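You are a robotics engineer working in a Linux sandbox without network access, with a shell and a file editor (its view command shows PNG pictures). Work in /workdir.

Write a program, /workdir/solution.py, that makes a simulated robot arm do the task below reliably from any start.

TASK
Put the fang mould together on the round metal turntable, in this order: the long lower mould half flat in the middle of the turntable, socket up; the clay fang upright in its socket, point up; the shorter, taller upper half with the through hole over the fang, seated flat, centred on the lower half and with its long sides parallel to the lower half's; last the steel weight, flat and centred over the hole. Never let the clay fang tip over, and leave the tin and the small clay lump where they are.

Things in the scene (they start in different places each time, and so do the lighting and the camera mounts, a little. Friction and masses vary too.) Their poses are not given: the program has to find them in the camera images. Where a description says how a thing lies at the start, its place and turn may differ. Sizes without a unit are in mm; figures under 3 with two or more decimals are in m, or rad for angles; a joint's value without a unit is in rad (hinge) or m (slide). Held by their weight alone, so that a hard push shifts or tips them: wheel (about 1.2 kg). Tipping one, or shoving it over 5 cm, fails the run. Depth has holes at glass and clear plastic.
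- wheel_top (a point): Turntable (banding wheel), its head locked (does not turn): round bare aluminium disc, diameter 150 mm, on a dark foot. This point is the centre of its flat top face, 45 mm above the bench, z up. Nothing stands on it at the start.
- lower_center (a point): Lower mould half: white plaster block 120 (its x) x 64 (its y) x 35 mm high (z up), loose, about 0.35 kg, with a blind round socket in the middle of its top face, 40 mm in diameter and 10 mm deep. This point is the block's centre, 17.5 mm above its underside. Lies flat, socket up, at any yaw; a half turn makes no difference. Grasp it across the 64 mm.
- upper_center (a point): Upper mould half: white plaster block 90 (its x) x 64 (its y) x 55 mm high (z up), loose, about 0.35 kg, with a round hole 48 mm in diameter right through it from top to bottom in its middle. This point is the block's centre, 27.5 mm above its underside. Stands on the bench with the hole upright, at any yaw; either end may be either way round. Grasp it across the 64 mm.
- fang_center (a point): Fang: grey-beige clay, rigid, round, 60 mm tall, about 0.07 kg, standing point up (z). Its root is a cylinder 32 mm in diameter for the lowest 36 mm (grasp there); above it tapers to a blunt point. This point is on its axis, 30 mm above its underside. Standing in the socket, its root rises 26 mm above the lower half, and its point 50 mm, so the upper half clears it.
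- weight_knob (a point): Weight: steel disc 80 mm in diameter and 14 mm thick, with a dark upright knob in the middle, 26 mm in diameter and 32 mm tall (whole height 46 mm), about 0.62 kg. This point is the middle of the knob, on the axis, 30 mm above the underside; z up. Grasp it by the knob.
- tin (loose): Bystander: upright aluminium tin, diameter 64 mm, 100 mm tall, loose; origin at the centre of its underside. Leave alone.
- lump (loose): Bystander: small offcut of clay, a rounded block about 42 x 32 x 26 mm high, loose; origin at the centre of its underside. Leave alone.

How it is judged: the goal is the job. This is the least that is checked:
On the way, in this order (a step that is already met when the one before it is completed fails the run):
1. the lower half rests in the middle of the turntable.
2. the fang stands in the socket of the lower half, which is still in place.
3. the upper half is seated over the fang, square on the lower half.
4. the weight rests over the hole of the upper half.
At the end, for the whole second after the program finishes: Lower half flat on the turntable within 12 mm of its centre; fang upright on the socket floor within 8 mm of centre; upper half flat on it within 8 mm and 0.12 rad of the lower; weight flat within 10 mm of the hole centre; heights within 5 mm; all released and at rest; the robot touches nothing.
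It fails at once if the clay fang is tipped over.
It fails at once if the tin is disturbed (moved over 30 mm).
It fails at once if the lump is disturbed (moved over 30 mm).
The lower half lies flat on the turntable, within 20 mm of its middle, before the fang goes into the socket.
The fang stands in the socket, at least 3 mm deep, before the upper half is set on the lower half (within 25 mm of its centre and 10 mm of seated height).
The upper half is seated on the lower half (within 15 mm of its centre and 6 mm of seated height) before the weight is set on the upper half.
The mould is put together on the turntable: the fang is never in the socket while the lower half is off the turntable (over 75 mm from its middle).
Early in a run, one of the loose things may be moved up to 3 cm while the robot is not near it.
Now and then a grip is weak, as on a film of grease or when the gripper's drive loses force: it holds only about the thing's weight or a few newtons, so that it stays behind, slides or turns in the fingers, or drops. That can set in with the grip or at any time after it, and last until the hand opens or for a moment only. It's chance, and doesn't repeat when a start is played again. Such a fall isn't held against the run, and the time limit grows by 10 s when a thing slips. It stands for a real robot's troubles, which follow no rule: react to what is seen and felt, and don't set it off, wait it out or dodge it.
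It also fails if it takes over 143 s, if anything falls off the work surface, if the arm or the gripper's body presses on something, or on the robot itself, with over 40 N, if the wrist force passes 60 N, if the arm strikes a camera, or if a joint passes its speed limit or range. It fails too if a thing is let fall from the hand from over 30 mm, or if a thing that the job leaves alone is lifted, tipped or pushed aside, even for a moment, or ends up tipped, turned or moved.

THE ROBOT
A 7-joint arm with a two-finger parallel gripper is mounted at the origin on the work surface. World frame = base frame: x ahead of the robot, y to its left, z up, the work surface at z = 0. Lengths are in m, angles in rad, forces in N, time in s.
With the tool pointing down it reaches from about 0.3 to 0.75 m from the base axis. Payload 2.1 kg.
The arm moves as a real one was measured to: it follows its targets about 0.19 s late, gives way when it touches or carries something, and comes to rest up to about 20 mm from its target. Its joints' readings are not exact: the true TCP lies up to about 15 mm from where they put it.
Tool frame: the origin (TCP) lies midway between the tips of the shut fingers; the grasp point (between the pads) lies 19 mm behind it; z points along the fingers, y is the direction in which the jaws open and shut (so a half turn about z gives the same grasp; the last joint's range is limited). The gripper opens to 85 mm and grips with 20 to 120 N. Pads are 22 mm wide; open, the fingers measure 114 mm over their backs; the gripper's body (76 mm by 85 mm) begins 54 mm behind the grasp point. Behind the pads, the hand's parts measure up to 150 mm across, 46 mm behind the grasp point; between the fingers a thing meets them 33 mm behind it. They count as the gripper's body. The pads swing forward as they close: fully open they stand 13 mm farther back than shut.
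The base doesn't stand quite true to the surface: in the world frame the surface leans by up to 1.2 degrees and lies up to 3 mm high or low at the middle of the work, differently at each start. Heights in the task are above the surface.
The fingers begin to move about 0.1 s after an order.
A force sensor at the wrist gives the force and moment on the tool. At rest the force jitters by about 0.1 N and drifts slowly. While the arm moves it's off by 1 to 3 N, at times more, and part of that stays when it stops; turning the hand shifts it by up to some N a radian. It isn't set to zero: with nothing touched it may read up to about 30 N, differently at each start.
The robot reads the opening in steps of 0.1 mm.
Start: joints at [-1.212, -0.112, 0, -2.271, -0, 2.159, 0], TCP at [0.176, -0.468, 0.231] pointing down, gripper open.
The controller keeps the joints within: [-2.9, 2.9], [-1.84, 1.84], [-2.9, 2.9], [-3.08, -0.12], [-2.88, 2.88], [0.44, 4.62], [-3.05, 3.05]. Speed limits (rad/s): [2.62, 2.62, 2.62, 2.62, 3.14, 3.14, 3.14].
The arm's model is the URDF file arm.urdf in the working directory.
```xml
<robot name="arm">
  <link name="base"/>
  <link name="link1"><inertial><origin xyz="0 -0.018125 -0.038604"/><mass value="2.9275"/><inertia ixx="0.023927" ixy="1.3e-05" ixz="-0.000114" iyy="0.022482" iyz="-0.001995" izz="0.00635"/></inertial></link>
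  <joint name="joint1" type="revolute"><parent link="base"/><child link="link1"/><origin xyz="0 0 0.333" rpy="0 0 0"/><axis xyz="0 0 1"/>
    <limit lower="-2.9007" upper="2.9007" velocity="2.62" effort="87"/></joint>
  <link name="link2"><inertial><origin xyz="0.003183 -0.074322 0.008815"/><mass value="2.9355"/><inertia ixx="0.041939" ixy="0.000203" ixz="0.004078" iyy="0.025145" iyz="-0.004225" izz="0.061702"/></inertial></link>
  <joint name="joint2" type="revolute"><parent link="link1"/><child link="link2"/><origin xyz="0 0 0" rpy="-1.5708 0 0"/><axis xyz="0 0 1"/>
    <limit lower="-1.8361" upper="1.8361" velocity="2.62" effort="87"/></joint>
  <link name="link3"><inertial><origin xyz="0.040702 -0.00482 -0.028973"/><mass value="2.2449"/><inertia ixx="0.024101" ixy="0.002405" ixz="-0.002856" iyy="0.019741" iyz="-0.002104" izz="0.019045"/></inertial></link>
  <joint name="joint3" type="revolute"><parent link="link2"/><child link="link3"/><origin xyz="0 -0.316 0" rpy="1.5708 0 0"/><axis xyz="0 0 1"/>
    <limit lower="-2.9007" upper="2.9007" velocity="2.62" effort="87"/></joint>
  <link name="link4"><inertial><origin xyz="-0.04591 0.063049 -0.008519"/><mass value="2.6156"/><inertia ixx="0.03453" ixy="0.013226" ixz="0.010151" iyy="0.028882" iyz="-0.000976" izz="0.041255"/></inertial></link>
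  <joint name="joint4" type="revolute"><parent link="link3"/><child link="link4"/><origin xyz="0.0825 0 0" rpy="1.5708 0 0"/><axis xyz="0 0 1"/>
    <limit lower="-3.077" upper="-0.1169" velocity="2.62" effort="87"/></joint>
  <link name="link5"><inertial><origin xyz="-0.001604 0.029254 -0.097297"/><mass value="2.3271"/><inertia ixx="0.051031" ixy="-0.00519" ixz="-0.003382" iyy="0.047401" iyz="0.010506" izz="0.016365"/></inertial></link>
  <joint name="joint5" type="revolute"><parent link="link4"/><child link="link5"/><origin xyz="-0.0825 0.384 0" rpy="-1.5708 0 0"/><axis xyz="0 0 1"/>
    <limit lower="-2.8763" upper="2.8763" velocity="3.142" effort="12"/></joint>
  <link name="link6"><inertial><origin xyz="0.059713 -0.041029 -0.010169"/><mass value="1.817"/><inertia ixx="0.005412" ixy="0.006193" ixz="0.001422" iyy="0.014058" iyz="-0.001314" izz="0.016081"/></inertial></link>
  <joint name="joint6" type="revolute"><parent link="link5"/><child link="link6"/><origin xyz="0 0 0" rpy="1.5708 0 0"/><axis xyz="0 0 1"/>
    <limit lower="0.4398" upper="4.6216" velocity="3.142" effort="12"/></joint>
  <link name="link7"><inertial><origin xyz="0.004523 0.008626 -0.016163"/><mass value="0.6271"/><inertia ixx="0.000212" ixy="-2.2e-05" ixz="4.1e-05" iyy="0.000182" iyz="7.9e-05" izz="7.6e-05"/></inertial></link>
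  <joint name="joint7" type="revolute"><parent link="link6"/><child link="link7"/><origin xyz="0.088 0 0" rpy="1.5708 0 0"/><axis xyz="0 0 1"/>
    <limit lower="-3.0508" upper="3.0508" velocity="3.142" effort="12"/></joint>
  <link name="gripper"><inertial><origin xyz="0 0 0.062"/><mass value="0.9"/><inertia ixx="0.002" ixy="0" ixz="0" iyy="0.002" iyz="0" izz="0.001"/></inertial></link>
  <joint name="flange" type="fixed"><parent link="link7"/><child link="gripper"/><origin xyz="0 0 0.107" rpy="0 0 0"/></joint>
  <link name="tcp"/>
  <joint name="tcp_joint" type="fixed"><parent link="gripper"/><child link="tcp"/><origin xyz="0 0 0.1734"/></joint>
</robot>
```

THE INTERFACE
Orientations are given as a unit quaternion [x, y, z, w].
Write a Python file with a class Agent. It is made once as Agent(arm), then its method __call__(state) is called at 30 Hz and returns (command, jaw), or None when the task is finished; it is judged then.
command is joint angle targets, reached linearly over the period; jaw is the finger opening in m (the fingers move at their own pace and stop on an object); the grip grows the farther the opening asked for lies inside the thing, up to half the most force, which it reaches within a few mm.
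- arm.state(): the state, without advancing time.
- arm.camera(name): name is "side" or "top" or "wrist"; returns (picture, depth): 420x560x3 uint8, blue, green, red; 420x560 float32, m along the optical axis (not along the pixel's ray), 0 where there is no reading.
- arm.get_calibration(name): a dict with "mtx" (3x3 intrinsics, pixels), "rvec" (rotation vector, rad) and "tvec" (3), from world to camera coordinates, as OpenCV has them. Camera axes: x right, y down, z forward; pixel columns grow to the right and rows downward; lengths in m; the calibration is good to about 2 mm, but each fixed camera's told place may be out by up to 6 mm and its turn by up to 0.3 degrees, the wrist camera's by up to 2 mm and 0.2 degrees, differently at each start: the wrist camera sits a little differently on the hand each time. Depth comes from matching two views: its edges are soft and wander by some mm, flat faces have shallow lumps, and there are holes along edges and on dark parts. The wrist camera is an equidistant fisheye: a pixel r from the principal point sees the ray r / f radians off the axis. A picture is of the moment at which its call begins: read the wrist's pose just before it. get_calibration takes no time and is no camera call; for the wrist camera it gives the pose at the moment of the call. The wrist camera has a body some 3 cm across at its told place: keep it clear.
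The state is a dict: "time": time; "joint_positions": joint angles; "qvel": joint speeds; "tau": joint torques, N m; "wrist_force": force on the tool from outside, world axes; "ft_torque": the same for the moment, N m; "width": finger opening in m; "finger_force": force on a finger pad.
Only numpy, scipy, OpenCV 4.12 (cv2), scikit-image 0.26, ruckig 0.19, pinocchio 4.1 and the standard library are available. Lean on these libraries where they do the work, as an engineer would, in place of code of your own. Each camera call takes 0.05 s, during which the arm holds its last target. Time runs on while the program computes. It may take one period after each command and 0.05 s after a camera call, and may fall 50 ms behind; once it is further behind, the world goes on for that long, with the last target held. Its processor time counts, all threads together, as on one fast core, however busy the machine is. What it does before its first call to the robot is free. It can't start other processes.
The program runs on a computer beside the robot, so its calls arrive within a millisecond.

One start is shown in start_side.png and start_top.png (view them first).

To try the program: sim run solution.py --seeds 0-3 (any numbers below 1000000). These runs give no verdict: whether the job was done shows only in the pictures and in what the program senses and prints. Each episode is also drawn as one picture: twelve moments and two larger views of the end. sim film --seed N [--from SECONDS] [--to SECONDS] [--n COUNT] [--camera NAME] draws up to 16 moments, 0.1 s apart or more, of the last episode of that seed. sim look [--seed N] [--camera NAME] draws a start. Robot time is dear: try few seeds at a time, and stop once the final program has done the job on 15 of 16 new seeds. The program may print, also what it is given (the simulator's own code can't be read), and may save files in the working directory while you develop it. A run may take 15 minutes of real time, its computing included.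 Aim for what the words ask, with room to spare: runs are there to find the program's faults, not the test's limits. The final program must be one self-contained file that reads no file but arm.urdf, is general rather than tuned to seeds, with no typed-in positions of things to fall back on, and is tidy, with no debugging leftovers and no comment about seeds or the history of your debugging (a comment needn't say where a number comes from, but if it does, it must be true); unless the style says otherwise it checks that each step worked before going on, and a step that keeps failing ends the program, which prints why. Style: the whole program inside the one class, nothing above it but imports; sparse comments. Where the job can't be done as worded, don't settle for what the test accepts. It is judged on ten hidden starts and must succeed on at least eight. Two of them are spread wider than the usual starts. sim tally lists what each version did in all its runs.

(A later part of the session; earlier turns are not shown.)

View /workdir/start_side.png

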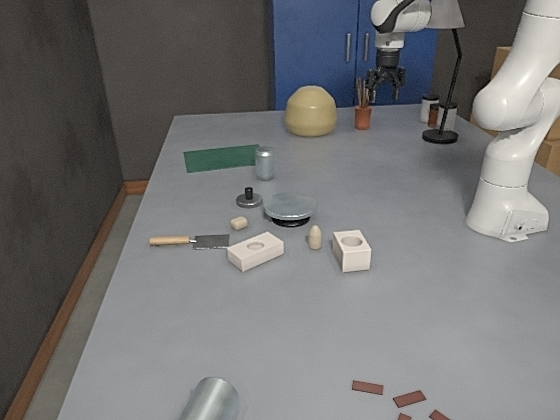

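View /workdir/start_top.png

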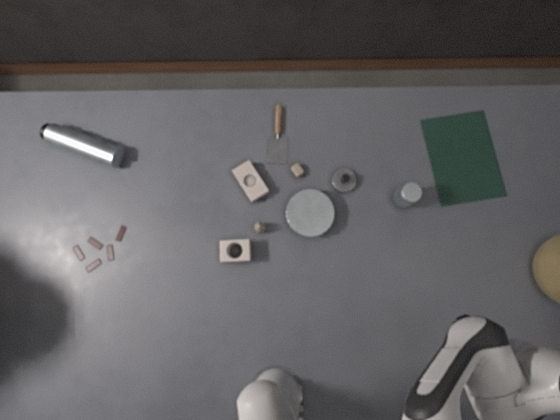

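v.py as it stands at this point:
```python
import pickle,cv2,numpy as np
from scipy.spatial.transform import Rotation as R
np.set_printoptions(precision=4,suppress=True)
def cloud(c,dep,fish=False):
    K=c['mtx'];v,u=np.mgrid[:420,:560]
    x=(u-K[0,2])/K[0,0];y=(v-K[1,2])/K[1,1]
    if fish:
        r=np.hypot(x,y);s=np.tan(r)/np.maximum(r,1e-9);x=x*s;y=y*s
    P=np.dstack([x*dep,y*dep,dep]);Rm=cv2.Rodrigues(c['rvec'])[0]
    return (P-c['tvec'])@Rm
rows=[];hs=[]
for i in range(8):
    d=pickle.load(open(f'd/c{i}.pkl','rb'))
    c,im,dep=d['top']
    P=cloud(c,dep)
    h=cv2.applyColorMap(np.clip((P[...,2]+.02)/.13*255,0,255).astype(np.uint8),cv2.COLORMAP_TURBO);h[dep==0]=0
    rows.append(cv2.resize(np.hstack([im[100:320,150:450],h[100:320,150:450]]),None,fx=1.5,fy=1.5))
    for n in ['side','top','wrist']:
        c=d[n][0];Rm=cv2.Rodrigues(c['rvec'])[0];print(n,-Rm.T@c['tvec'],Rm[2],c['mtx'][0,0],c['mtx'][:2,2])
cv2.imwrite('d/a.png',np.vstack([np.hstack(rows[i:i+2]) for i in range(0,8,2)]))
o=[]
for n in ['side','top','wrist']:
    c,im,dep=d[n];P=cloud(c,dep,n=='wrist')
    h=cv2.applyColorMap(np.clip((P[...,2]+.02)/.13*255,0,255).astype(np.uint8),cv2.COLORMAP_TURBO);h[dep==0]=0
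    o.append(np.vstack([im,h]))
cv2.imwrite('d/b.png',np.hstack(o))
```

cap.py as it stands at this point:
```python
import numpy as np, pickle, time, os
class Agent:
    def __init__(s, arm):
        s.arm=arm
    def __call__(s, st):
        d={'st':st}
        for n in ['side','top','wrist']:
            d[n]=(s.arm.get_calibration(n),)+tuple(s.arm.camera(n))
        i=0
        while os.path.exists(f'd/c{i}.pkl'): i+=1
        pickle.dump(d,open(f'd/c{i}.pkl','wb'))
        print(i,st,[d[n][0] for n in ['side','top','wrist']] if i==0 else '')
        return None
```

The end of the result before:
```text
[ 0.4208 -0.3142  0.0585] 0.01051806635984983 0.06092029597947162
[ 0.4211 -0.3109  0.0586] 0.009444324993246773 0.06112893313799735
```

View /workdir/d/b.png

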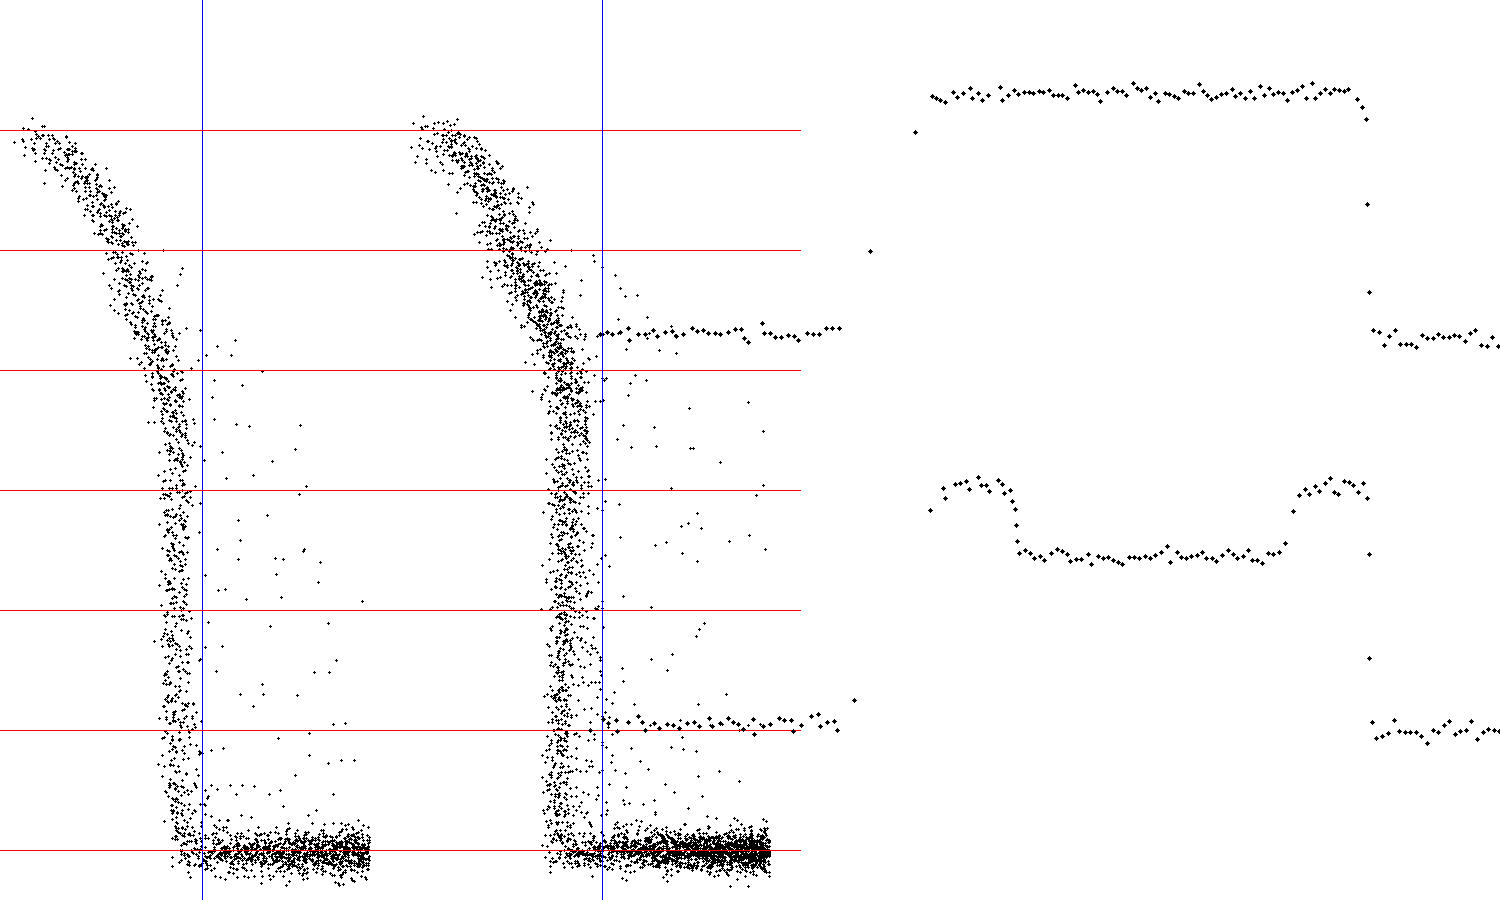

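```bash
cd /workdir; cat > solution.py <<'E'
from collections import deque
from types import SimpleNamespace

import cv2
import numpy as np
import pinocchio as pin
from scipy.ndimage import gaussian_filter1d
from scipy.optimize import least_squares
from scipy.spatial import cKDTree
from scipy.special import expit


class Agent:
    """Stacks lower half, fang, upper half and weight on the turntable.

    The top camera finds the things; the wrist camera then measures each one against the
    hand and against its seat. A thing's pose is the centre of its underside, z up.
    """

    class Setback(Exception):
        """A step went wrong and may be tried again."""

    class Slip(Setback):
        """The thing has left the fingers."""

    # half: half sizes or radius; face: height of the flat face; hole: radius of its opening;
    # grip: grasped width; tcp: TCP height when grasping; on, seat: support and height on it;
    # level: height over the bench when seated; slack: accepted offset from the support's axis
    THINGS = {
        "wheel": SimpleNamespace(half=(.075,), top=.045, face=.045, hole=0, level=0),
        "lower": SimpleNamespace(half=(.060, .032), top=.035, face=.035, hole=.020, grip=.064, tcp=.005,
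                                 mass=.35, on="wheel", seat=.045, level=.045, slack=.007),
        "fang": SimpleNamespace(half=(.016,), top=.060, face=None, hole=0, grip=.032, tcp=.015,
                                mass=.07, on="lower", seat=.025, level=.070, slack=.006),
        "upper": SimpleNamespace(half=(.045, .032), top=.055, face=.055, hole=.024, grip=.064, tcp=.018,
                                 mass=.35, on="lower", seat=.035, level=.080, slack=.005),
        "weight": SimpleNamespace(half=(.040,), top=.046, face=.014, hole=0, grip=.026, tcp=.019,
                                  mass=.62, on="upper", seat=.055, level=.135, slack=.006),
    }
    ORDER = ("lower", "fang", "upper", "weight")
    FANG_RADIUS = (.016, .016, .0148, .0116, .0076, .0040, 0)
    FANG_HEIGHT = (-.02, .036, .042, .050, .056, .059, .060)
    ATTEMPTS = 5

    RATE = 30
    CELL = .003
    MAP_ORIGIN = np.array([0., -.75])
    MAP_SHAPE = (300, 500)
    REACH = .785
    MAX_TWIST = 2.5
    OPEN = .085
    MARGIN = .022
    DOWN = np.diag([1., -1., -1.])

    # The arm's own impedance (at the flange, and per joint), friction and drive inertia
    TASK_K = np.array([400] * 3 + [15] * 3)
    TASK_D = np.array([37] * 3 + [2] * 3)
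    JOINT_K = np.diag([40, 30, 50, 25, 35, 25, 10])
    JOINT_D = np.diag([4, 6, 5, 5, 3, 2, 1])
    FRICTION = np.array([.75, 1.05, .9, 1., .8, .84, .45])
    ROTOR = np.diag([.2, .3, .2, .1, .05, .05, .03])

    def __init__(self, arm):
        self.arm = arm
        self.model = pin.buildModelFromUrdf("arm.urdf")
        self.data = self.model.createData()
        self.tcp = self.model.getFrameId("tcp")
        self.flange = self.model.getFrameId("gripper")
        self.integral = np.zeros(7)
        self.jaw = self.OPEN
        self.load = self.payload = 0.
        self.held = None
        self.rays = {}
        self.poses = {}
        self.heights = np.zeros(self.MAP_SHAPE, np.float32)
        self.cells = np.moveaxis(np.indices(self.MAP_SHAPE) + .5, 0, -1) * self.CELL + self.MAP_ORIGIN
        self.plane = np.zeros(3)
        self.floor_shift = 0.
        self.script = self.job()

    def __call__(self, state):
        self.state = state
        try:
            next(self.script)
        except StopIteration:
            return None
        return self.servo(), self.jaw

    def say(self, text):
        print(f"{self.state['time']:6.1f} s  {text}")

    # ---- the job

    def job(self):
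        self.rebase()
        try:
            self.survey()
            for name in self.THINGS:
                self.poses[name] = self.search_map(name, [0])
            for name in self.ORDER:
                yield from self.step(name)
            self.say("the mould is assembled")
        except self.Setback as why:
            self.say(f"giving up: {why}")
        yield from self.wait(.3)

    def step(self, name):
        moved = False
        for attempt in range(self.ATTEMPTS + 1):
            try:
                view = yield from self.locate(name, moved)
                if moved and self.is_seated(name, view):
                    return
                if attempt == self.ATTEMPTS:
                    break
                moved = True
                yield from self.pick(name, view)
                yield from self.place(name)
            except self.Setback as why:
                self.say(f"{name}: {why}")
                yield from self.recover(name)
        raise self.Setback(f"the {name} is not in place after {self.ATTEMPTS} attempts")

    def locate(self, name, moved):
        """Hovers over a thing and measures it, asking the top camera if it is not there."""
        thing = self.THINGS[name]
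        levels = [0]
        if moved:
            levels += [self.THINGS[n].level for n in self.ORDER[:self.ORDER.index(name) + 1]]
            levels += [.080] * (name == "fang")
        else:
            self.survey()
        for fresh in (False, True):
            if fresh:
                yield from self.stand_aside()
                self.survey()
                self.poses[name] = self.search_map(name, levels)
            guess = self.poses[name]
            if moved and not fresh:
                hand = self.pose(self.x)
                hand.translation = guess.translation
            else:
                hand = self.choose_grasp(name, guess, self.map_points())[0]
            hand.translation = guess.translation + .025 * hand.rotation[:, 0] + [0, 0, thing.top + .07]
            yield from self.travel(hand)
            yield from self.settle(.003)
            view = self.look()
            found = self.search_view(name, view, guess.translation, levels)
            if found is not None:
                self.forget(name)
                self.poses[name] = found
                self.heights = np.fmax(self.heights, self.raster(view))
                return view
        raise self.Setback("cannot see it standing anywhere")

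    def is_seated(self, name, view):
        thing = self.THINGS[name]
        if np.linalg.norm((self.poses[name].translation - self.poses["wheel"].translation)[:2]) > .06:
            return False
        if not self.update(thing.on, view):
            raise self.Setback(f"cannot see the {thing.on} under it")
        error = self.poses[thing.on].actInv(self.poses[name])
        offset = np.linalg.norm(error.translation[:2])
        rise = error.translation[2] - thing.seat
        turn = self.half_turn(self.yaw(error)) if name == "upper" else 0.
        tilt = self.tilt(error)
        self.say(f"{name} on {thing.on}: {offset * 1e3:.1f} mm off centre, {rise * 1e3:+.1f} mm high, "
                 f"turned {turn:+.3f} rad, tilted {tilt:.3f} rad")
        return offset < thing.slack and abs(rise) < .0035 and abs(turn) < .07 and tilt < .08

    def pick(self, name, view):
        thing = self.THINGS[name]
        hand, self.jaw = self.choose_grasp(name, self.poses[name], view.points[::3], view)
        grasp = self.poses[name].actInv(hand)
        yield from self.move(self.raised(hand, thing.top - thing.tcp + .012), .12)
        yield from self.settle(.002)
        if not self.update(name, self.look()):
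            raise self.Setback("it is no longer where it was seen")
        hand = self.poses[name] * grasp
        if np.linalg.norm((hand.translation - self.hand().translation)[:2]) > .004:
            yield from self.move(self.raised(hand, thing.top - thing.tcp + .012), .05)
        if (yield from self.move(hand, .05, stop_force=7)):
            raise self.Setback("the fingers met something on the way down")
        yield from self.settle(.001)
        yield from self.close(thing.grip)
        self.forget(name)
        self.held = SimpleNamespace(name=name, pose=grasp.inverse(), width=self.state["width"], hand=hand)
        self.payload = 9.81 * thing.mass
        yield from self.move(self.raised(hand, .014), .03)
        yield from self.settle(.003)
        slid = self.measure_held(self.look())
        if slid > .005:
            raise self.Setback(f"it slid {slid * 1e3:.0f} mm in the fingers")

    def place(self, name):
        thing = self.THINGS[name]
        above = {"fang": .010, "upper": .050}.get(name, 0.)
        twist = self.x[3]
        yield from self.travel(self.raised(self.seating(name, twist), above + self.MARGIN))
        self.held.hand = None
        yield from self.settle(.002)
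        view = self.look()
        self.measure_held(view)
        if name == "lower" or not self.update(thing.on, view):
            yield from self.find_support(thing.on, view)
        if name == "upper":
            yield from self.move(self.raised(self.seating(name, twist), above + .010), .04)
        gap = .016 if name == "fang" else .008
        for _ in range(4):
            if (yield from self.move(self.raised(self.seating(name, twist), gap), .035, stop_force=4)):
                yield from self.move(self.raised(self.hand(), .008), .03)
            yield from self.settle(.001)
            view = self.look()
            self.measure_held(view)
            self.update(thing.on, view)
            miss = view.hand.actInv(self.seating(name, twist)).translation
            if np.linalg.norm(miss[:2]) < (.0015 if name == "fang" else .002) and miss[2] < gap + .004:
                seat = self.seating(name, twist)
                touched = yield from self.press(seat)
                short = self.hand().actInv(seat).translation[2]
                if touched and short < .004:
                    break
                self.say(f"{name}: stopped {short * 1e3:.1f} mm short of its seat")
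                yield from self.move(self.raised(self.hand(), max(gap - short, .005)), .03)
        else:
            raise self.Setback("cannot line it up with its seat")
        yield from self.release()

    def seating(self, name, twist):
        """The hand's pose that puts the held thing on its seat, with the least turn of the wrist."""
        thing = self.THINGS[name]
        seat = self.poses[thing.on] * self.turn(0, [0, 0, thing.seat])
        if name == "upper":
            to_fang = seat.actInv(self.poses["fang"].translation)
            seat = seat * self.turn(0, np.clip(to_fang, -.004, .004) * [.3, .3, 0])
            hands = [seat * self.turn(a) * self.held.pose.inverse() for a in (0, np.pi)]
            return min(hands, key=lambda hand: self.twist_cost(hand, twist))
        now = self.coordinates(seat * self.held.pose.inverse())[3]
        return seat * self.turn(np.clip(twist, -1.3, 1.3) - now) * self.held.pose.inverse()

    def find_support(self, name, view):
        """Searches for the support from where the hand is, then from beside it."""
        guess, level = self.poses[name].translation, [self.THINGS[name].level]
        found = self.search_view(name, view, guess, level)
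        if found is None:
            yield from self.move(self.raised(self.hand(), .02) * self.turn(0, [.06, 0, 0]), .1)
            yield from self.settle(.003)
            found = self.search_view(name, self.look(), guess, level)
        if found is None:
            raise self.Setback(f"cannot see the {name}")
        self.poses[name] = found

    def close(self, width):
        goal, steady = width - .010, 0
        for _ in range(3 * self.RATE):
            before = self.state["width"]
            self.jaw = max(goal, self.jaw - .0015)
            yield
            steady = steady + 1 if self.jaw == goal and abs(self.state["width"] - before) < .0002 else 0
            if steady == 5:
                break
        if abs(self.state["width"] - width) > .004:
            raise self.Setback(f"the fingers closed to {self.state['width'] * 1e3:.1f} mm")

    def release(self):
        name, in_hand = self.held.name, self.held.pose
        self.poses[name] = self.hand() * in_hand
        self.held = None
        self.payload = 0.
        yield from self.wait(.1)
        yield from self.withdraw(name)

    def withdraw(self, name):
        thing = self.THINGS[name]
        goal = min(self.OPEN, thing.grip + .020)
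        self.jaw = max(self.jaw, self.state["width"] - .003)
        for _ in range(2 * self.RATE):
            self.jaw = min(goal, self.jaw + .002)
            yield
            if self.state["width"] > goal - .003:
                break
        yield from self.move(self.raised(self.pose(self.x), thing.top - thing.tcp + .015), .07)
        self.jaw = self.OPEN

    def recover(self, name):
        """Leaves the hand open and clear of things, setting down whatever it still holds."""
        self.rebase()
        if self.held is not None:
            try:
                if self.held.hand is None:
                    yield from self.move(self.raised(self.hand(), .06), .06)
                    spot = self.free_spot(name)
                    yield from self.travel(self.raised(spot, self.MARGIN))
                    self.held.hand = spot
                yield from self.press(self.held.hand)
                yield from self.release()
                return
            except self.Slip:
                self.rebase()
        yield from self.withdraw(name)

    def free_spot(self, name):
        """A hand pose that sets the held thing on the clearest bench near by."""
        room = cv2.distanceTransform((self.heights < .008).astype(np.uint8), cv2.DIST_L2, 5) * self.CELL
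        reach = np.linalg.norm(self.cells, axis=-1)
        way = np.linalg.norm(self.cells - self.hand().translation[:2], axis=-1)
        merit = np.where((reach > .38) & (reach < .68), np.minimum(room, .12) - .15 * way, -np.inf)
        xy = self.cells[np.unravel_index(merit.argmax(), merit.shape)]
        spot = self.resting(self.plane, xy, self.floor_shift, self.yaw(self.hand() * self.held.pose))
        return spot * self.held.pose.inverse()

    def stand_aside(self):
        x = self.x.copy()
        x[2] = max(x[2], self.floor(self.hand().translation) + .22)
        yield from self.move(self.pose(x), .15)
        yield from self.move(self.pose([.45, np.copysign(1.1, x[1]), x[2], 0, 0, 0]), .3)

    # ---- grasp and path planning

    def choose_grasp(self, name, pose, points, view=None):
        """The hand pose and jaw opening that keep clearest of the surroundings."""
        thing = self.THINGS[name]
        local = self.into(pose, points)
        near = (np.linalg.norm(local[:, :2], axis=1) < .14) & (local[:, 2] > .006) & (local[:, 2] < .2)
        own = (self.outline(name, local) < (.006 if view else .012)) & (local[:, 2] < thing.top + .01)
        local = local[near & ~own]
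        local = local[::len(local) // 1500 + 1]
        if len(thing.half) == 2:
            turns, openings = (0, np.pi), (self.OPEN, .079, .074)
            shifts = (0, -.01, .01, -.02, .02) + ((-.03, .03) if name == "lower" else ())
        else:
            start = self.x[3] - self.coordinates(pose * pin.SE3(self.DOWN, np.zeros(3)))[3]
            turns, shifts = start + np.arange(24) * np.pi / 12, (0,)
            openings = (thing.grip + .030, thing.grip + .016)
        options = []
        for angle in turns:
            for shift in shifts:
                grasp = self.turn(angle, [shift, 0, thing.tcp]) * pin.SE3(self.DOWN, np.zeros(3))
                cost = .004 * self.twist_cost(pose * grasp, self.x[3]) + .2 * abs(shift)
                for opening in openings:
                    room = self.clearance(self.into(grasp, local), opening)
                    merit = min(room, .012 if len(thing.half) == 2 else .025) + .3 * opening - cost
                    options.append((merit, pose * grasp, opening))
        return max(options, key=lambda option: option[0])[1:]

    def twist_cost(self, hand, present):
        twist = self.coordinates(hand)[3]
        return abs(twist - present) + .5 * abs(twist) + 100 * (abs(twist) > self.MAX_TWIST)

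    @staticmethod
    def clearance(points, opening):
        """Distance from points in the tool frame to the space the hand sweeps coming down."""
        back = opening / 2 + .0145
        # centre x, half x, half y, and how far behind the TCP each part begins
        parts = np.array([[0, .012, back, 0], [0, .019, back + .008, .04], [0, .020, back + .019, .058],
                          [0, .040, .045, .068], [-.07, .020, .032, .122]])
        if len(points) < 4:
            return np.inf
        x, y, z = points.T[:, :, None]
        gaps = np.stack([abs(x - parts[:, 0]) - parts[:, 1], abs(y) - parts[:, 2], z + parts[:, 3]])
        distance = np.linalg.norm(np.maximum(gaps, 0), axis=0) + np.minimum(gaps.max(0), 0)
        return np.partition(distance.min(1), 3)[3]

    def travel(self, goal):
        """Goes to a pose round or over what is in the way; a load is kept low."""
        start, end = self.x.copy(), self.coordinates(goal)
        end[0] = min(end[0], self.REACH)
        if self.held:
            thing = self.THINGS[self.held.name]
            radius = max(np.linalg.norm(thing.half), .04) + .025
            hang, speed = thing.tcp + self.MARGIN, .13 if self.held.name == "fang" else .18
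        else:
            radius, hang, speed = .09, .04, .27
        size = 2 * int(radius / self.CELL) + 1
        needed = cv2.dilate(self.heights, cv2.getStructuringElement(cv2.MORPH_ELLIPSE, (size, size)))
        u = np.linspace(0, 1, 80)
        routes = []
        for bow in (0, -.05, .05, -.1, .1, -.16, .16):
            path = start + np.outer(u, end - start)
            path[:, 0] += bow * np.sin(np.pi * u)
            if bow and not (self.held and .33 < path[:, 0].min() and path[:, 0].max() < .74):
                continue
            xy = path[:, :1] * np.c_[np.cos(path[:, 1]), np.sin(path[:, 1])]
            along = np.r_[0, np.linalg.norm(np.diff(xy, axis=0), axis=1).cumsum()]
            below = needed[tuple(np.clip(self.cell_of(xy), 0, np.array(self.MAP_SHAPE) - 1).T)]
            cost = along[-1] * (1 + 4 * np.mean(below > .012) + 10 * below.mean())
            routes.append((cost, path, along, below + self.floor(xy) + hang))
        _, path, along, lowest = min(routes, key=lambda route: route[0])
        if along[-1] > .04:
            lowest[[0, -1]] = np.maximum(lowest[[0, -1]], path[[0, -1], 2])
            if not self.held:
                lowest = np.maximum(lowest, path[:, 2])
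            ramp = (lowest - 1.2 * np.maximum(abs(along[:, None] - along) - .01, 0)).max(1)
            path[:, 2] = ramp
            path = np.vstack([np.linspace(start, path[0], 20), path, np.linspace(path[-1], end, 20)])
        else:
            path = np.array([start, end])
        yield from self.follow(path, speed)

    # ---- motion

    def move(self, goal, speed, stop_force=None):
        end = self.coordinates(goal)
        return (yield from self.follow(np.array([self.x, end]), speed, stop_force))

    def follow(self, path, speed, stop_force=None):
        """Runs along a path of coordinates; returns True if an upward force stopped it."""
        steps = np.diff(path, axis=0) * [1, path[:, 0].mean(), 1, *[speed / .9] * 3]
        along = np.r_[0, (np.linalg.norm(steps, axis=1) + 1e-9).cumsum()]
        even = np.linspace(0, along[-1], 200)
        smooth = np.column_stack([np.interp(even, along, column) for column in path.T])
        if len(path) > 2:
            padded = np.pad(smooth, ((60, 60), (0, 0)), "reflect", reflect_type="odd")
            smooth = gaussian_filter1d(padded, min(200 * .01 / along[-1], 14), axis=0)[60:-60]
        ticks = int(self.RATE * (.3 + along[-1] / speed))
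        resting = self.state["wrist_force"][2]
        for u in np.linspace(0, 1, ticks + 1)[1:]:
            s = along[-1] * u ** 3 * (10 - 15 * u + 6 * u * u)
            self.x = np.array([np.interp(s, even, column) for column in smooth.T])
            yield from self.tick()
            if stop_force and self.state["wrist_force"][2] - resting > stop_force:
                self.rebase()
                return True
        return False

    def press(self, seat):
        """Lowers the hand slowly through a pose until the load is felt to land."""
        start, end = self.x.copy(), self.coordinates(self.raised(seat, -.012))
        middle = self.coordinates(seat)
        ticks = max(int(abs(start[2] - end[2]) / .016 * self.RATE), 2)
        forces = deque([self.state["wrist_force"][2]] * 20, 20)
        for i in range(1, ticks + 1):
            self.x = start + (middle - start) * min(1, i / 8)
            self.x[2] = start[2] + (end[2] - start[2]) * i / ticks
            yield from self.tick()
            forces.append(self.state["wrist_force"][2])
            if min(forces[-1], forces[-2]) - forces[0] > 2.5:
                self.rebase()
                return True
        self.rebase()
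        return False

    def settle(self, tolerance):
        calm = 0
        for i in range(self.RATE):
            yield from self.tick()
            miss = np.linalg.norm(self.hand().translation - self.pose(self.x).translation)
            calm = calm + 1 if miss < tolerance and abs(self.state["qvel"]).max() < .015 else 0
            if calm >= 2 and i >= 4:
                return

    def wait(self, seconds):
        for _ in range(int(seconds * self.RATE)):
            yield from self.tick()

    def tick(self):
        yield
        if self.held and self.state["width"] < self.held.width - .005:
            name = self.held.name
            below = self.hand() * self.held.pose
            self.poses[name] = below
            self.held, self.payload = None, 0.
            raise self.Slip("it slipped out of the fingers")

    def rebase(self):
        """Makes the arm's present pose the reference."""
        self.x = self.coordinates(self.hand())
        self.reference = deque([self.state["joint_positions"].copy()] * 5, 5)

    def servo(self):
        """Joint targets that cancel the soft arm's damping, friction and sag."""
        q, ref = self.state["joint_positions"], self.reference
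        ref.append(self.ik(self.pose(self.x), ref[-1]))
        speed = (ref[-1] - ref[-2]) * self.RATE
        accel = np.clip((ref[-1] - 2 * ref[-2] + ref[-3]) * self.RATE ** 2, -6, 6)
        error = ref[-4] - q
        speed_error = (ref[-3] - ref[-5]) * self.RATE / 2 - self.state["qvel"]
        jac = self.jacobian(q, self.flange)
        stiffness = jac.T @ (self.TASK_K[:, None] * jac) + self.JOINT_K
        damping = jac.T @ (self.TASK_D[:, None] * jac) + self.JOINT_D
        inertia = pin.crba(self.model, self.data, q) + self.ROTOR
        self.load += .25 * (self.payload - self.load)
        self.integral = np.clip(self.integral + 2 / self.RATE * stiffness @ np.clip(error, -.01, .01), -5, 5)
        torque = (damping @ (speed + .3 * speed_error) + inertia @ accel + self.integral + jac[2] * self.load
                  + .9 * self.FRICTION * np.tanh((speed + 3 * error) / .004))
        target = ref[-1] + .8 * error + np.linalg.solve(stiffness, torque)
        return np.clip(target, self.model.lowerPositionLimit + .02, self.model.upperPositionLimit - .02)

    # ---- kinematics

    def jacobian(self, q, frame):
        return pin.computeFrameJacobian(self.model, self.data, q, frame, pin.LOCAL_WORLD_ALIGNED).copy()

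    def fk(self, q):
        pin.framesForwardKinematics(self.model, self.data, q)
        return self.data.oMf[self.tcp].copy()

    def hand(self):
        return self.fk(self.state["joint_positions"])

    def ik(self, goal, seed):
        q = seed.copy()
        q[2] -= .1 * q[2] * (np.linalg.norm(goal.translation - self.fk(q).translation) > .002)
        for _ in range(4):
            now, jac = self.fk(q), self.jacobian(q, self.tcp)
            error = np.r_[goal.translation - now.translation, pin.log3(goal.rotation @ now.rotation.T)]
            q += jac.T @ np.linalg.solve(jac @ jac.T + 1e-4 * np.eye(6), error)
        q[3] = min(q[3], -.55)
        return seed + np.clip(q - seed, -2.2 / self.RATE, 2.2 / self.RATE)

    def pose(self, x):
        """Hand pose from coordinates: radius, azimuth, height, twist from radial, two tilts."""
        radius, azimuth, z, twist, *lean = x
        rotation = pin.exp3(np.array([*lean, 0.])) @ self.turn(azimuth + twist).rotation @ self.DOWN
        return pin.SE3(rotation, np.array([radius * np.cos(azimuth), radius * np.sin(azimuth), z]))

    def coordinates(self, hand):
        x, y, z = hand.translation
        lean = self.lean(-hand.rotation[:, 2])
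        upright = pin.exp3(-lean) @ hand.rotation
        azimuth = np.arctan2(y, x)
        twist = (np.arctan2(upright[1, 0], upright[0, 0]) - azimuth + np.pi) % (2 * np.pi) - np.pi
        return np.array([np.hypot(x, y), azimuth, z, twist, lean[0], lean[1]])

    @staticmethod
    def lean(up):
        """The rotation vector that takes z to a direction."""
        side = np.hypot(up[0], up[1]) + 1e-12
        return np.array([-up[1], up[0], 0]) / side * np.arctan2(side, up[2])

    @staticmethod
    def turn(angle, shift=(0, 0, 0)):
        return pin.SE3(pin.exp3(np.array([0., 0., angle])), np.array(shift, float))

    @staticmethod
    def raised(pose, height):
        return pin.SE3(pose.rotation, pose.translation + [0, 0, height])

    @staticmethod
    def into(pose, points):
        return (points - pose.translation) @ pose.rotation

    @staticmethod
    def yaw(pose):
        return np.arctan2(pose.rotation[1, 0], pose.rotation[0, 0])

    @staticmethod
    def tilt(pose):
        return np.arccos(min(pose.rotation[2, 2], 1.))

    @staticmethod
    def half_turn(angle):
        return (angle + np.pi / 2) % np.pi - np.pi / 2

    def resting(self, plane, xy, level, yaw):
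        rotation = pin.exp3(self.lean([-plane[0], -plane[1], 1])) @ self.turn(yaw).rotation
        return pin.SE3(rotation, np.array([*xy, xy @ plane[:2] + plane[2] + level]))

    # ---- cameras and the height map

    def capture(self, camera):
        self.state = self.arm.state()
        hand, calibration = self.hand(), self.arm.get_calibration(camera)
        depth = self.arm.camera(camera)[1]
        if camera not in self.rays:
            matrix = calibration["mtx"]
            v, u = np.indices(depth.shape)
            xy = (np.dstack([u, v]) - matrix[:2, 2]) / matrix.diagonal()[:2]
            if camera == "wrist":
                angle = np.linalg.norm(xy, axis=2, keepdims=True) + 1e-9
                xy *= np.tan(angle) / angle
            self.rays[camera] = np.dstack([xy, np.ones(depth.shape)]).astype(np.float32)
        rotation = cv2.Rodrigues(np.asarray(calibration["rvec"], float))[0]
        eye = -rotation.T @ np.ravel(calibration["tvec"])
        points = (self.rays[camera] * depth[..., None])[depth > 0] @ rotation + eye
        self.state = self.arm.state()
        return SimpleNamespace(points=points, eye=eye, hand=hand)

    def survey(self):
        view = self.capture("top")
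        reach = np.linalg.norm(view.points[:, :2], axis=1)
        from_hand = np.linalg.norm(view.points[:, :2] - view.hand.translation[:2], axis=1)
        view.points = view.points[(reach > .22) & (reach < .87) & (from_hand > .11)
                                  & (view.points[:, 0] > .05) & (abs(view.points[:, 2] - .06) < .11)]
        self.plane = view.plane = self.fit_bench(view.points[::8], self.plane)
        seen = self.raster(view)
        filled = cv2.dilate(np.nan_to_num(seen, nan=-1), np.ones((3, 3), np.uint8))
        self.seen = seen
        self.heights = np.where(filled > -1, np.where(np.isnan(seen), filled, seen), self.heights)

    def look(self):
        """A wrist view: `everything` includes the hand and its load, `points` only what lies beyond."""
        view = self.capture("wrist")
        view.everything = view.points
        tool = self.into(view.hand, view.points)
        view.points = view.points[(tool[:, 2] > .003) & (abs(tool[:, :2]).max(1) < .25)]
        view.plane = self.fit_bench(view.points[::20], self.plane + [0, 0, self.floor_shift])
        xy = view.hand.translation[:2]
        self.floor_shift = (view.plane - self.plane) @ [*xy, 1]
        return view

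    @staticmethod
    def fit_bench(points, plane):
        design = np.c_[points[:, :2], np.ones(len(points))]
        for band in (.025, .012, .006, .004, .003):
            rise = points[:, 2] - design @ plane
            if band == .025:
                rise -= np.median(rise[abs(rise) < band]) if (abs(rise) < band).any() else 0
            on = abs(rise) < min(band, .012)
            if on.sum() < 100:
                break
            plane = np.linalg.lstsq(design[on], points[on, 2], rcond=None)[0]
        return plane

    def floor(self, position):
        return position[..., :2] @ self.plane[:2] + self.plane[2] + self.floor_shift

    def cell_of(self, points):
        return np.floor((points[..., :2] - self.MAP_ORIGIN) / self.CELL).astype(int)

    def raster(self, view):
        """Height over the bench per map cell, NaN where nothing was seen."""
        cell = self.cell_of(view.points)
        rise = view.points @ [-view.plane[0], -view.plane[1], 1] - view.plane[2]
        keep = ((cell >= 0) & (cell < self.MAP_SHAPE)).all(1) & (rise < .17)
        heights = np.full(self.MAP_SHAPE, -np.inf)
        np.maximum.at(heights, tuple(cell[keep].T), rise[keep])
        return np.where(np.isinf(heights), np.nan, heights).astype(np.float32)

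    def map_points(self):
        solid = self.heights > .01
        return np.c_[self.cells[solid], self.heights[solid] + self.floor(self.cells[solid])]

    def forget(self, name):
        """Takes a thing off the height map."""
        pose = self.poses[name]
        level = pose.translation[2] - self.floor(pose.translation)
        local = (self.cells - pose.translation[:2]) @ pose.rotation[:2, :2]
        own = (self.outline(name, local) < .012) & (self.heights < level + self.THINGS[name].top + .015)
        self.heights[own] = np.minimum(self.heights[own], level if level > .025 else 0)

    # ---- finding and measuring things

    def outline(self, name, points):
        """Signed distance from a thing's footprint."""
        half = self.THINGS[name].half
        x, y = points[..., 0], points[..., 1]
        if len(half) == 1:
            return np.hypot(x, y) - half[0]
        return np.maximum(abs(x) - half[0], abs(y) - half[1])

    def face_edge(self, name, points):
        """Signed distance from a thing's flat face, negative on it."""
        hole = self.THINGS[name].hole
        outer = self.outline(name, points)
        return np.maximum(outer, hole - np.hypot(points[..., 0], points[..., 1])) if hole else outer

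    def pattern(self, name, yaw, level):
        """Patches of map cells, each with the range of heights a thing shows there."""
        thing = self.THINGS[name]
        n = int((np.linalg.norm(thing.half) + .018) / self.CELL)
        local = np.moveaxis(np.mgrid[-n:n + 1, -n:n + 1], 0, -1) * self.CELL @ self.turn(yaw).rotation[:2, :2]
        radius, outer = np.linalg.norm(local, axis=-1), self.outline(name, local)
        if name == "fang":
            ground = .080 - level if level == thing.level else 0
            return [(radius < .009, .036, .067), ((outer > .008) & (outer < .017), -1, ground + .008)]
        face = self.face_edge(name, local) < -.003
        patches = [((outer > .005) & (outer < .012), -1, thing.face - .007)]
        if name == "weight":
            face &= radius > .020
            patches.append((radius < .009, .030, .053))
        if thing.hole:
            patches.append((radius < thing.hole - .005, -1, thing.face - .004))
        return patches + [(face, thing.face - .006, thing.face + .006)]

    def search(self, name, heights, cells, allowed, levels):
        """Best match of a thing in a height map: score, place, level and yaw."""
        def share(cells_true, patch):
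            return cv2.filter2D(cells_true.astype(np.float32), -1, patch / np.float32(patch.sum()),
                                borderType=cv2.BORDER_CONSTANT)

        matches = []
        for yaw in np.arange(0, np.pi, np.pi / 18) if len(self.THINGS[name].half) == 2 else [0.]:
            for level in levels:
                score = allowed.astype(np.float32)
                for patch, low, high in self.pattern(name, yaw, level):
                    fitting = (heights > level + low) & (heights < level + high)
                    score *= share(fitting, patch) / np.maximum(share(np.isfinite(heights), patch), .3)
                score = cv2.blur(score, (3, 3))
                best = np.unravel_index(score.argmax(), score.shape)
                matches.append((score[best], cells[best], level, yaw))
        return max(matches, key=lambda match: match[0])

    def search_map(self, name, levels):
        reach = np.linalg.norm(self.cells, axis=-1)
        score, xy, level, yaw = self.search(name, self.seen, self.cells, (reach > .26) & (reach < .82), levels)
        if score < .4:
            raise self.Setback(f"the top camera does not show the {name}")
        return self.resting(self.plane, xy, level + self.floor_shift, yaw)

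    def search_view(self, name, view, near, levels):
        i, j = self.cell_of(near)
        window = np.s_[max(i - 60, 0):i + 60, max(j - 60, 0):j + 60]
        cells = self.cells[window]
        allowed = np.linalg.norm(cells - near[:2], axis=-1) < .11
        score, xy, level, yaw = self.search(name, self.raster(view)[window], cells, allowed, levels)
        if score < .35:
            return None
        return self.fit(name, self.resting(view.plane, xy, level, yaw), view, free_tilt=name != "wheel")

    def update(self, name, view):
        """Re-measures a resting thing near its known pose."""
        known = self.poses[name]
        up = self.resting(view.plane, known.translation[:2], 0, self.yaw(known)).rotation
        leaning = self.tilt(pin.SE3(up.T @ known.rotation, np.zeros(3))) > .08
        found = self.fit(name, known if leaning else pin.SE3(up, known.translation), view, leaning)
        if found is None:
            return False
        if name == "lower" and self.held and self.held.name == "upper":
            self.poses["fang"] = found * known.actInv(self.poses["fang"])
        self.poses[name] = found
        return True

    def measure_held(self, view):
        """Re-measures the held thing in the hand; returns how far it has moved there."""
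        name, before = self.held.name, self.held.pose
        thing = self.THINGS[name]
        tool = self.into(view.hand, view.everything)
        fingers = (abs(tool[:, 1]) > thing.grip / 2 - .002) & (abs(tool[:, 0]) < .022) & (tool[:, 2] < .001)
        close = SimpleNamespace(points=view.everything[~fingers & (tool[:, 2] > -.05)], eye=view.eye)
        for sunk in (0, .008, .016, .024):
            found = self.fit(name, view.hand * self.turn(0, [0, 0, sunk]) * before, close, free_tilt=True)
            if found is not None:
                self.held.pose = view.hand.actInv(found)
                return self.held.pose.translation[2] - before.translation[2]
        raise self.Setback("cannot make it out in the fingers")

    def fit(self, name, pose, view, free_tilt=False):
        """A thing's pose refined on the depth points, or None if they do not show it there."""
        reach = np.linalg.norm(self.THINGS[name].half) + .04
        points = view.points[(abs(view.points[:, :2] - pose.translation[:2]) < reach).all(1)]
        if name == "fang":
            return self.fit_fang(pose, points, free_tilt)
        for band, blur in ((.008, .004), (.003, .0012)):
            pose = self.fit_face(name, pose, points, band, free_tilt)
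            if pose is None:
                return None
            pose, wrong = self.fit_edges(name, pose, points, view.eye, blur)
        return pose if wrong < .12 else None

    def fit_face(self, name, pose, points, band, free_tilt):
        face = self.THINGS[name].face
        local = self.into(pose, points[::2]) - [0, 0, face]
        local = local[self.face_edge(name, local) < -.002]
        design, plane = np.c_[local[:, :2], np.ones(len(local))], np.zeros(3)
        for width in (band, band, band / 2, .0015, .0015):
            on = abs(local[:, 2] - design @ plane) < width
            if on.sum() < 60:
                return None
            if free_tilt:
                plane = np.linalg.lstsq(design[on], local[on, 2], rcond=None)[0]
            else:
                plane[2] = np.median(local[on, 2])
        return pose * self.resting(plane, np.zeros(2), face, 0) * self.turn(0, [0, 0, -face])

    def fit_edges(self, name, pose, points, eye, blur):
        """Slides the face's outline to divide the rays that hit its plane from those that pass it."""
        thing = self.THINGS[name]
        plane = pose * self.turn(0, [0, 0, thing.face - .001])
        local, eye = self.into(plane, points), self.into(plane, eye)
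        local = local[local[:, 2] < .003]
        crossing = (eye + (local - eye) * (eye[2] / (eye[2] - local[:, 2:])))[:, :2]
        near = np.flatnonzero(abs(self.face_edge(name, crossing)) < 3 * blur + .001)
        near = near[::len(near) // 2500 + 1]
        if len(near) < 60:
            return pose, 1.
        crossing, hit = crossing[near], local[near, 2] > -.001

        def misfit(p):
            shifted = (crossing - p[:2] * 1e-3) @ self.turn(p[2] * .02).rotation[:2, :2]
            inside = expit((p[3] * 1e-3 - self.face_edge(name, shifted)) / (blur / 2))
            return np.r_[inside - hit, p * [.02, .02, .05, 1.]]

        result = least_squares(misfit, np.zeros(4), method="lm", ftol=1e-4, max_nfev=80)
        x, y, angle, _ = result.x
        return pose * self.turn(angle * .02, [x * 1e-3, y * 1e-3, 0]), np.mean(abs(result.fun[:-4]) > .5)

    def fit_fang(self, pose, points, free_tilt):
        height = np.r_[np.arange(-.02, .056, .0005), np.arange(.056, .06005, .0001)]
        profile = np.c_[np.interp(height, self.FANG_HEIGHT, self.FANG_RADIUS), height]
        normals = np.gradient(profile, axis=0)[:, ::-1] * [1, -1]
        normals /= np.linalg.norm(normals, axis=1, keepdims=True)
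        tree = cKDTree(profile)

        def shifted(p):
            lean = pin.exp3(np.array([p[3], p[4], 0]) * .04 * free_tilt)
            return pose * pin.SE3(lean, p[:3] * 1e-3 + [0, 0, .035] - lean[:, 2] * .035)

        def misfit(p, points):
            local = self.into(shifted(p), points)
            section = np.c_[np.hypot(local[:, 0], local[:, 1]), local[:, 2]]
            nearest = tree.query(section)[1]
            return np.r_[((section - profile[nearest]) * normals[nearest]).sum(1) * 1e3, .05 * p]

        for margin, scale in ((.012, 2.), (.004, .7)):
            local = self.into(pose, points)
            own = points[(self.outline("fang", local) < margin) & (local[:, 2] > .014) & (local[:, 2] < .07)]
            if len(own) < 80:
                return None
            result = least_squares(misfit, np.zeros(5), args=(own[::len(own) // 500 + 1],), loss="cauchy",
                                   f_scale=scale, ftol=1e-3, max_nfev=15)
            pose = shifted(result.x)
        return pose if np.median(abs(result.fun)) < .9 else None
E
cat > mkdev.sh <<'E'
# dev.py = solution.py plus recording
sed 's/^class Agent:/class Base:/' solution.py > dev.py
cat >> dev.py <<'F'


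import pickle, os, traceback
class Agent(Base):
    def __init__(s, arm):
        super().__init__(arm); s.L=[]; s.V=[]; s.F=[]; s.msgs=[]
    def __call__(s, st):
        try: r=super().__call__(st)
        except Exception: print(traceback.format_exc()); r=None
        if r is None:
            tag='%d'%np.random.default_rng().integers(1e6); pickle.dump((s.L,s.V,s.F),open(f'd/r{tag}.pkl','wb')); print('log',tag)
        else: s.L.append((st,s.reference[-4].copy(),r[0],r[1],s.held.name if s.held else None))
        return r
    def capture(s,c):
        v=super().capture(c); s.V.append((s.state['time'],c,v.points.astype(np.float32),v.eye,v.hand.homogeneous)); return v
    def fit(s,name,pose,view,free_tilt=False):
        r=super().fit(name,pose,view,free_tilt); s.F.append((len(s.V)-1,name,pose.homogeneous,None if r is None else r.homogeneous,not hasattr(view,'hand')))
        if r is None: print('   fit failed',name,len(s.V)-1,round(s.state['time'],1))
        return r
F
E
cat > t1.py <<'E'
import pickle,numpy as np,time
from solution import *
np.set_printoptions(precision=4,suppress=True)
class Arm:
    def state(s): return s.st
    def get_calibration(s,n): return s.c
    def camera(s,n): return None,s.dep
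arm=Arm()
for i in range(8):
    d=pickle.load(open(f'd/c{i}.pkl','rb'));arm.st=d['st'];arm.c,_,arm.dep=d['top'];a=Agent(arm);t=time.time();a.survey()
    reach=np.linalg.norm(a.cells,axis=-1);o=[]
    for n in a.THINGS:
        sc,xy,l,y=a.search(n,a.seen,a.cells,(reach>.26)&(reach<.82),[0]);s2=a.search(n,a.seen,a.cells,(reach>.26)&(reach<.82)&(np.linalg.norm(a.cells-xy,axis=-1)>.06),[0])[0]
        o.append('%s %.2f/%.2f %s'%(n,sc,s2,xy.round(2)))
    print(*o,round(time.time()-t,2))
log,pics=pickle.load(open('d/e1.pkl','rb'))
a=Agent(arm);arm.st,arm.c,_,arm.dep=pics[0];a.survey();P={n:a.search_map(n,[0]) for n in a.THINGS}
for n in P:
  print(n,P[n].translation,a.yaw(P[n]))
  for k,p in enumerate(pics[1:]):
    arm.st,arm.c,_,arm.dep=p;t=time.time();v=a.look();r=a.search_view(n,v,P[n].translation,[0])
    if r is not None: print('  ',k+1,v.hand.translation.round(2),(r.translation*1e3).round(1),round(a.yaw(r),3),r.rotation[:2,2],-v.plane[:2],round((r.translation[2]-v.plane@[*r.translation[:2],1])*1e3,1),round(time.time()-t,2))
E
OMP_NUM_THREADS=1 python t1.py
```

```text
wheel 0.97/0.38 [0.33 0.36] lower 0.93/0.41 [ 0.48 -0.07] fang 0.97/0.73 [ 0.33 -0.35] upper 0.86/0.37 [0.67 0.1 ] weight 0.90/0.07 [ 0.62 -0.14] 3.19
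wheel 0.96/0.34 [ 0.51 -0.33] lower 0.93/0.41 [ 0.68 -0.19] fang 0.95/0.72 [0.68 0.24] upper 0.82/0.34 [ 0.51 -0.  ] weight 0.92/0.07 [0.44 0.15] 3.28
wheel 0.94/0.34 [ 0.56 -0.05] lower 0.94/0.42 [0.44 0.31] fang 0.98/0.65 [ 0.66 -0.14] upper 0.90/0.36 [0.57 0.17] weight 0.93/0.08 [ 0.46 -0.17] 3.36
wheel 0.97/0.35 [ 0.61 -0.27] lower 0.92/0.42 [ 0.49 -0.02] fang 0.98/0.69 [ 0.42 -0.3 ] upper 0.91/0.40 [0.36 0.35] weight 0.90/0.07 [0.67 0.12] 3.24
wheel 0.97/0.34 [0.54 0.23] lower 0.92/0.41 [ 0.53 -0.17] fang 0.97/0.73 [0.54 0.09] upper 0.83/0.35 [ 0.61 -0.06] weight 0.91/0.09 [0.36 0.23] 3.27
wheel 0.97/0.35 [0.42 0.36] lower 0.85/0.38 [0.48 0.08] fang 0.96/0.70 [0.62 0.3 ] upper 0.90/0.36 [ 0.64 -0.27] weight 0.90/0.09 [ 0.36 -0.32] 3.19
wheel 0.96/0.34 [ 0.4  -0.26] lower 0.93/0.41 [ 0.59 -0.23] fang 0.99/0.72 [0.41 0.22] upper 0.87/0.39 [0.49 0.08] weight 0.87/0.06 [0.71 0.08] 3.26
wheel 0.94/0.33 [0.6  0.27] lower 0.92/0.39 [ 0.33 -0.3 ] fang 0.95/0.70 [ 0.63 -0.14] upper 0.88/0.36 [0.37 0.32] weight 0.91/0.07 [ 0.52 -0.01] 3.26
wheel [ 0.6135 -0.2745  0.0001] 3.24746419401084e-06
   1 [ 0.59 -0.13  0.19] [ 614.6 -286.8   12.2] 0.0 [-0.0138  0.0175] [-0.0139  0.0175] -0.4 0.07
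   2 [ 0.56 -0.13  0.12] [ 623.9 -270.4   11.2] 0.0 [-0.014   0.0152] [-0.014   0.0152] -0.4 0.06
   5 [0.55 0.03 0.19] [ 627.1 -270.9   15.5] 0.0 [-0.0201  0.0113] [-0.0201  0.0113] -0.4 0.05
   6 [0.51 0.03 0.12] [ 628.3 -266.2   14.1] 0.0 [-0.0197  0.008 ] [-0.0197  0.008 ] -0.4 0.05
   9 [ 0.68 -0.25  0.2 ] [ 622.2 -278.     9.2] 0.0 [-0.0094  0.0245] [-0.0094  0.0245] -0.4 0.06
   10 [ 0.65 -0.24  0.11] [ 622.1 -275.1    8.5] 0.0 [-0.0096  0.0225] [-0.0096  0.0225] -0.4 0.07
   11 [ 0.65 -0.24  0.12] [ 621.6 -273.8    8.4] 0.0 [-0.0115  0.0182] [-0.0115  0.0182] -0.4 0.06
   12 [ 0.65 -0.24  0.12] [ 620.9 -275.4    8.6] 0.0 [-0.0051  0.0213] [-0.0051  0.0213] -0.4 0.06
   13 [ 0.65 -0.24  0.12] [ 620.8 -275.5    8.6] 0.0 [-0.0052  0.0211] [-0.0052  0.0211] -0.4 0.06
   14 [ 0.65 -0.24  0.12] [ 620.9 -275.6    8.6] 0.0 [-0.0051  0.0212] [-0.0051  0.0212] -0.4 0.06
   15 [ 0.65 -0.24  0.12] [ 620.9 -275.5    8.6] 0.0 [-0.0051  0.0211] [-0.0051  0.0211] -0.4 0.06
lower [ 0.4935 -0.0165  0.0034] 3.24746419401084e-06
   1 [ 0.59 -0.13  0.19] [497.3 -34.8   6.2] -0.053 [-0.0132  0.0191] [-0.0139  0.0175] -0.3 0.17
   2 [ 0.56 -0.13  0.12] [496.5 -31.7   5.9] -0.051 [-0.0142  0.0159] [-0.014   0.0152] -0.3 0.18
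   3 [0.7  0.05 0.2 ] [502.3 -31.6   9.3] -0.059 [-0.0203  0.0184] [-0.0225  0.0167] -0.2 0.16
   4 [0.67 0.05 0.12] [501.6 -29.5   8.6] -0.042 [-0.0241  0.0159] [-0.0222  0.0146] -0.4 0.17
   5 [0.55 0.03 0.19] [501.4 -29.9  10.3] -0.053 [-0.0195  0.0107] [-0.0201  0.0113] -0.3 0.17
   6 [0.51 0.03 0.12] [500.3 -26.4   9.8] -0.044 [-0.0201  0.0072] [-0.0197  0.008 ] -0.3 0.18
   7 [0.48 0.1  0.19] [502.3 -25.8  12.2] -0.049 [-0.0221  0.007 ] [-0.0221  0.0057] -0.3 0.17
   8 [0.44 0.1  0.12] [501.  -21.9  11.6] -0.044 [-0.0224  0.0006] [-0.0213  0.0024] -0.3 0.18
   9 [ 0.68 -0.25  0.2 ] [495.4 -38.    2.2] -0.058 [-0.011   0.0257] [-0.0094  0.0245] -0.3 0.16
   10 [ 0.65 -0.24  0.11] [494.7 -35.8   2. ] -0.048 [-0.0086  0.0226] [-0.0096  0.0225] -0.3 0.17
fang [ 0.4185 -0.3045 -0.0002] 3.24746419401084e-06
   1 [ 0.59 -0.13  0.19] [ 419.5 -317.1    9.6] -0.0 [0.0066 0.0151] [-0.0139  0.0175] -0.7 0.05
   2 [ 0.56 -0.13  0.12] [ 420.7 -315.6    8.8] -0.0 [-0.0081  0.0433] [-0.014   0.0152] -0.7 0.06
   11 [ 0.65 -0.24  0.12] [ 416.4 -317.4    5. ] -0.001 [0.016  0.0503] [-0.0115  0.0182] -2.2 0.06
   12 [ 0.65 -0.24  0.12] [ 415.7 -319.3    7.5] -0.0 [0.0104 0.0423] [-0.0051  0.0213] -1.4 0.06
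   13 [ 0.65 -0.24  0.12] [ 416.  -318.3    7.6] -0.0 [0.0045 0.0084] [-0.0052  0.0211] -1.2 0.06
   14 [ 0.65 -0.24  0.12] [ 416.2 -318.2    7.9] -0.0 [-0.0008  0.0063] [-0.0051  0.0212] -1.0 0.06
   15 [ 0.65 -0.24  0.12] [ 415.5 -318.1    7.8] -0.0 [0.0102 0.0092] [-0.0051  0.0211] -1.0 0.06
upper [0.3585 0.3465 0.0081] 1.0471617241847369
   7 [0.48 0.1  0.19] [367.9 331.7   7. ] 1.009 [-0.0211  0.0091] [-0.0221  0.0057] -0.5 0.17
   8 [0.44 0.1  0.12] [365.2 334.5   7.4] 1.016 [-0.0176  0.009 ] [-0.0213  0.0024] -0.7 0.17
weight [0.6735 0.1185 0.005 ] 3.24746419401084e-06
   1 [ 0.59 -0.13  0.19] [673.3  99.4   6.4] 0.0 [-0.0194  0.0158] [-0.0139  0.0175] -0.2 0.05
   2 [ 0.56 -0.13  0.12] [673.3 104.3   6. ] -0.001 [-0.0027  0.028 ] [-0.014   0.0152] -0.6 0.05
   3 [0.7  0.05 0.2 ] [679.  101.9  11. ] 0.0 [-0.0207  0.0161] [-0.0225  0.0167] -0.2 0.05
   4 [0.67 0.05 0.12] [677.3 105.2  10.7] 0.0 [-0.0209  0.0145] [-0.0222  0.0146] -0.2 0.06
   5 [0.55 0.03 0.19] [677.4 104.6  12.5] 0.0 [-0.0244  0.0126] [-0.0201  0.0113] -0.1 0.05
   7 [0.48 0.1  0.19] [676.9 108.8  15.5] 0.0 [-0.0285  0.0052] [-0.0221  0.0057] -0.1 0.05
```

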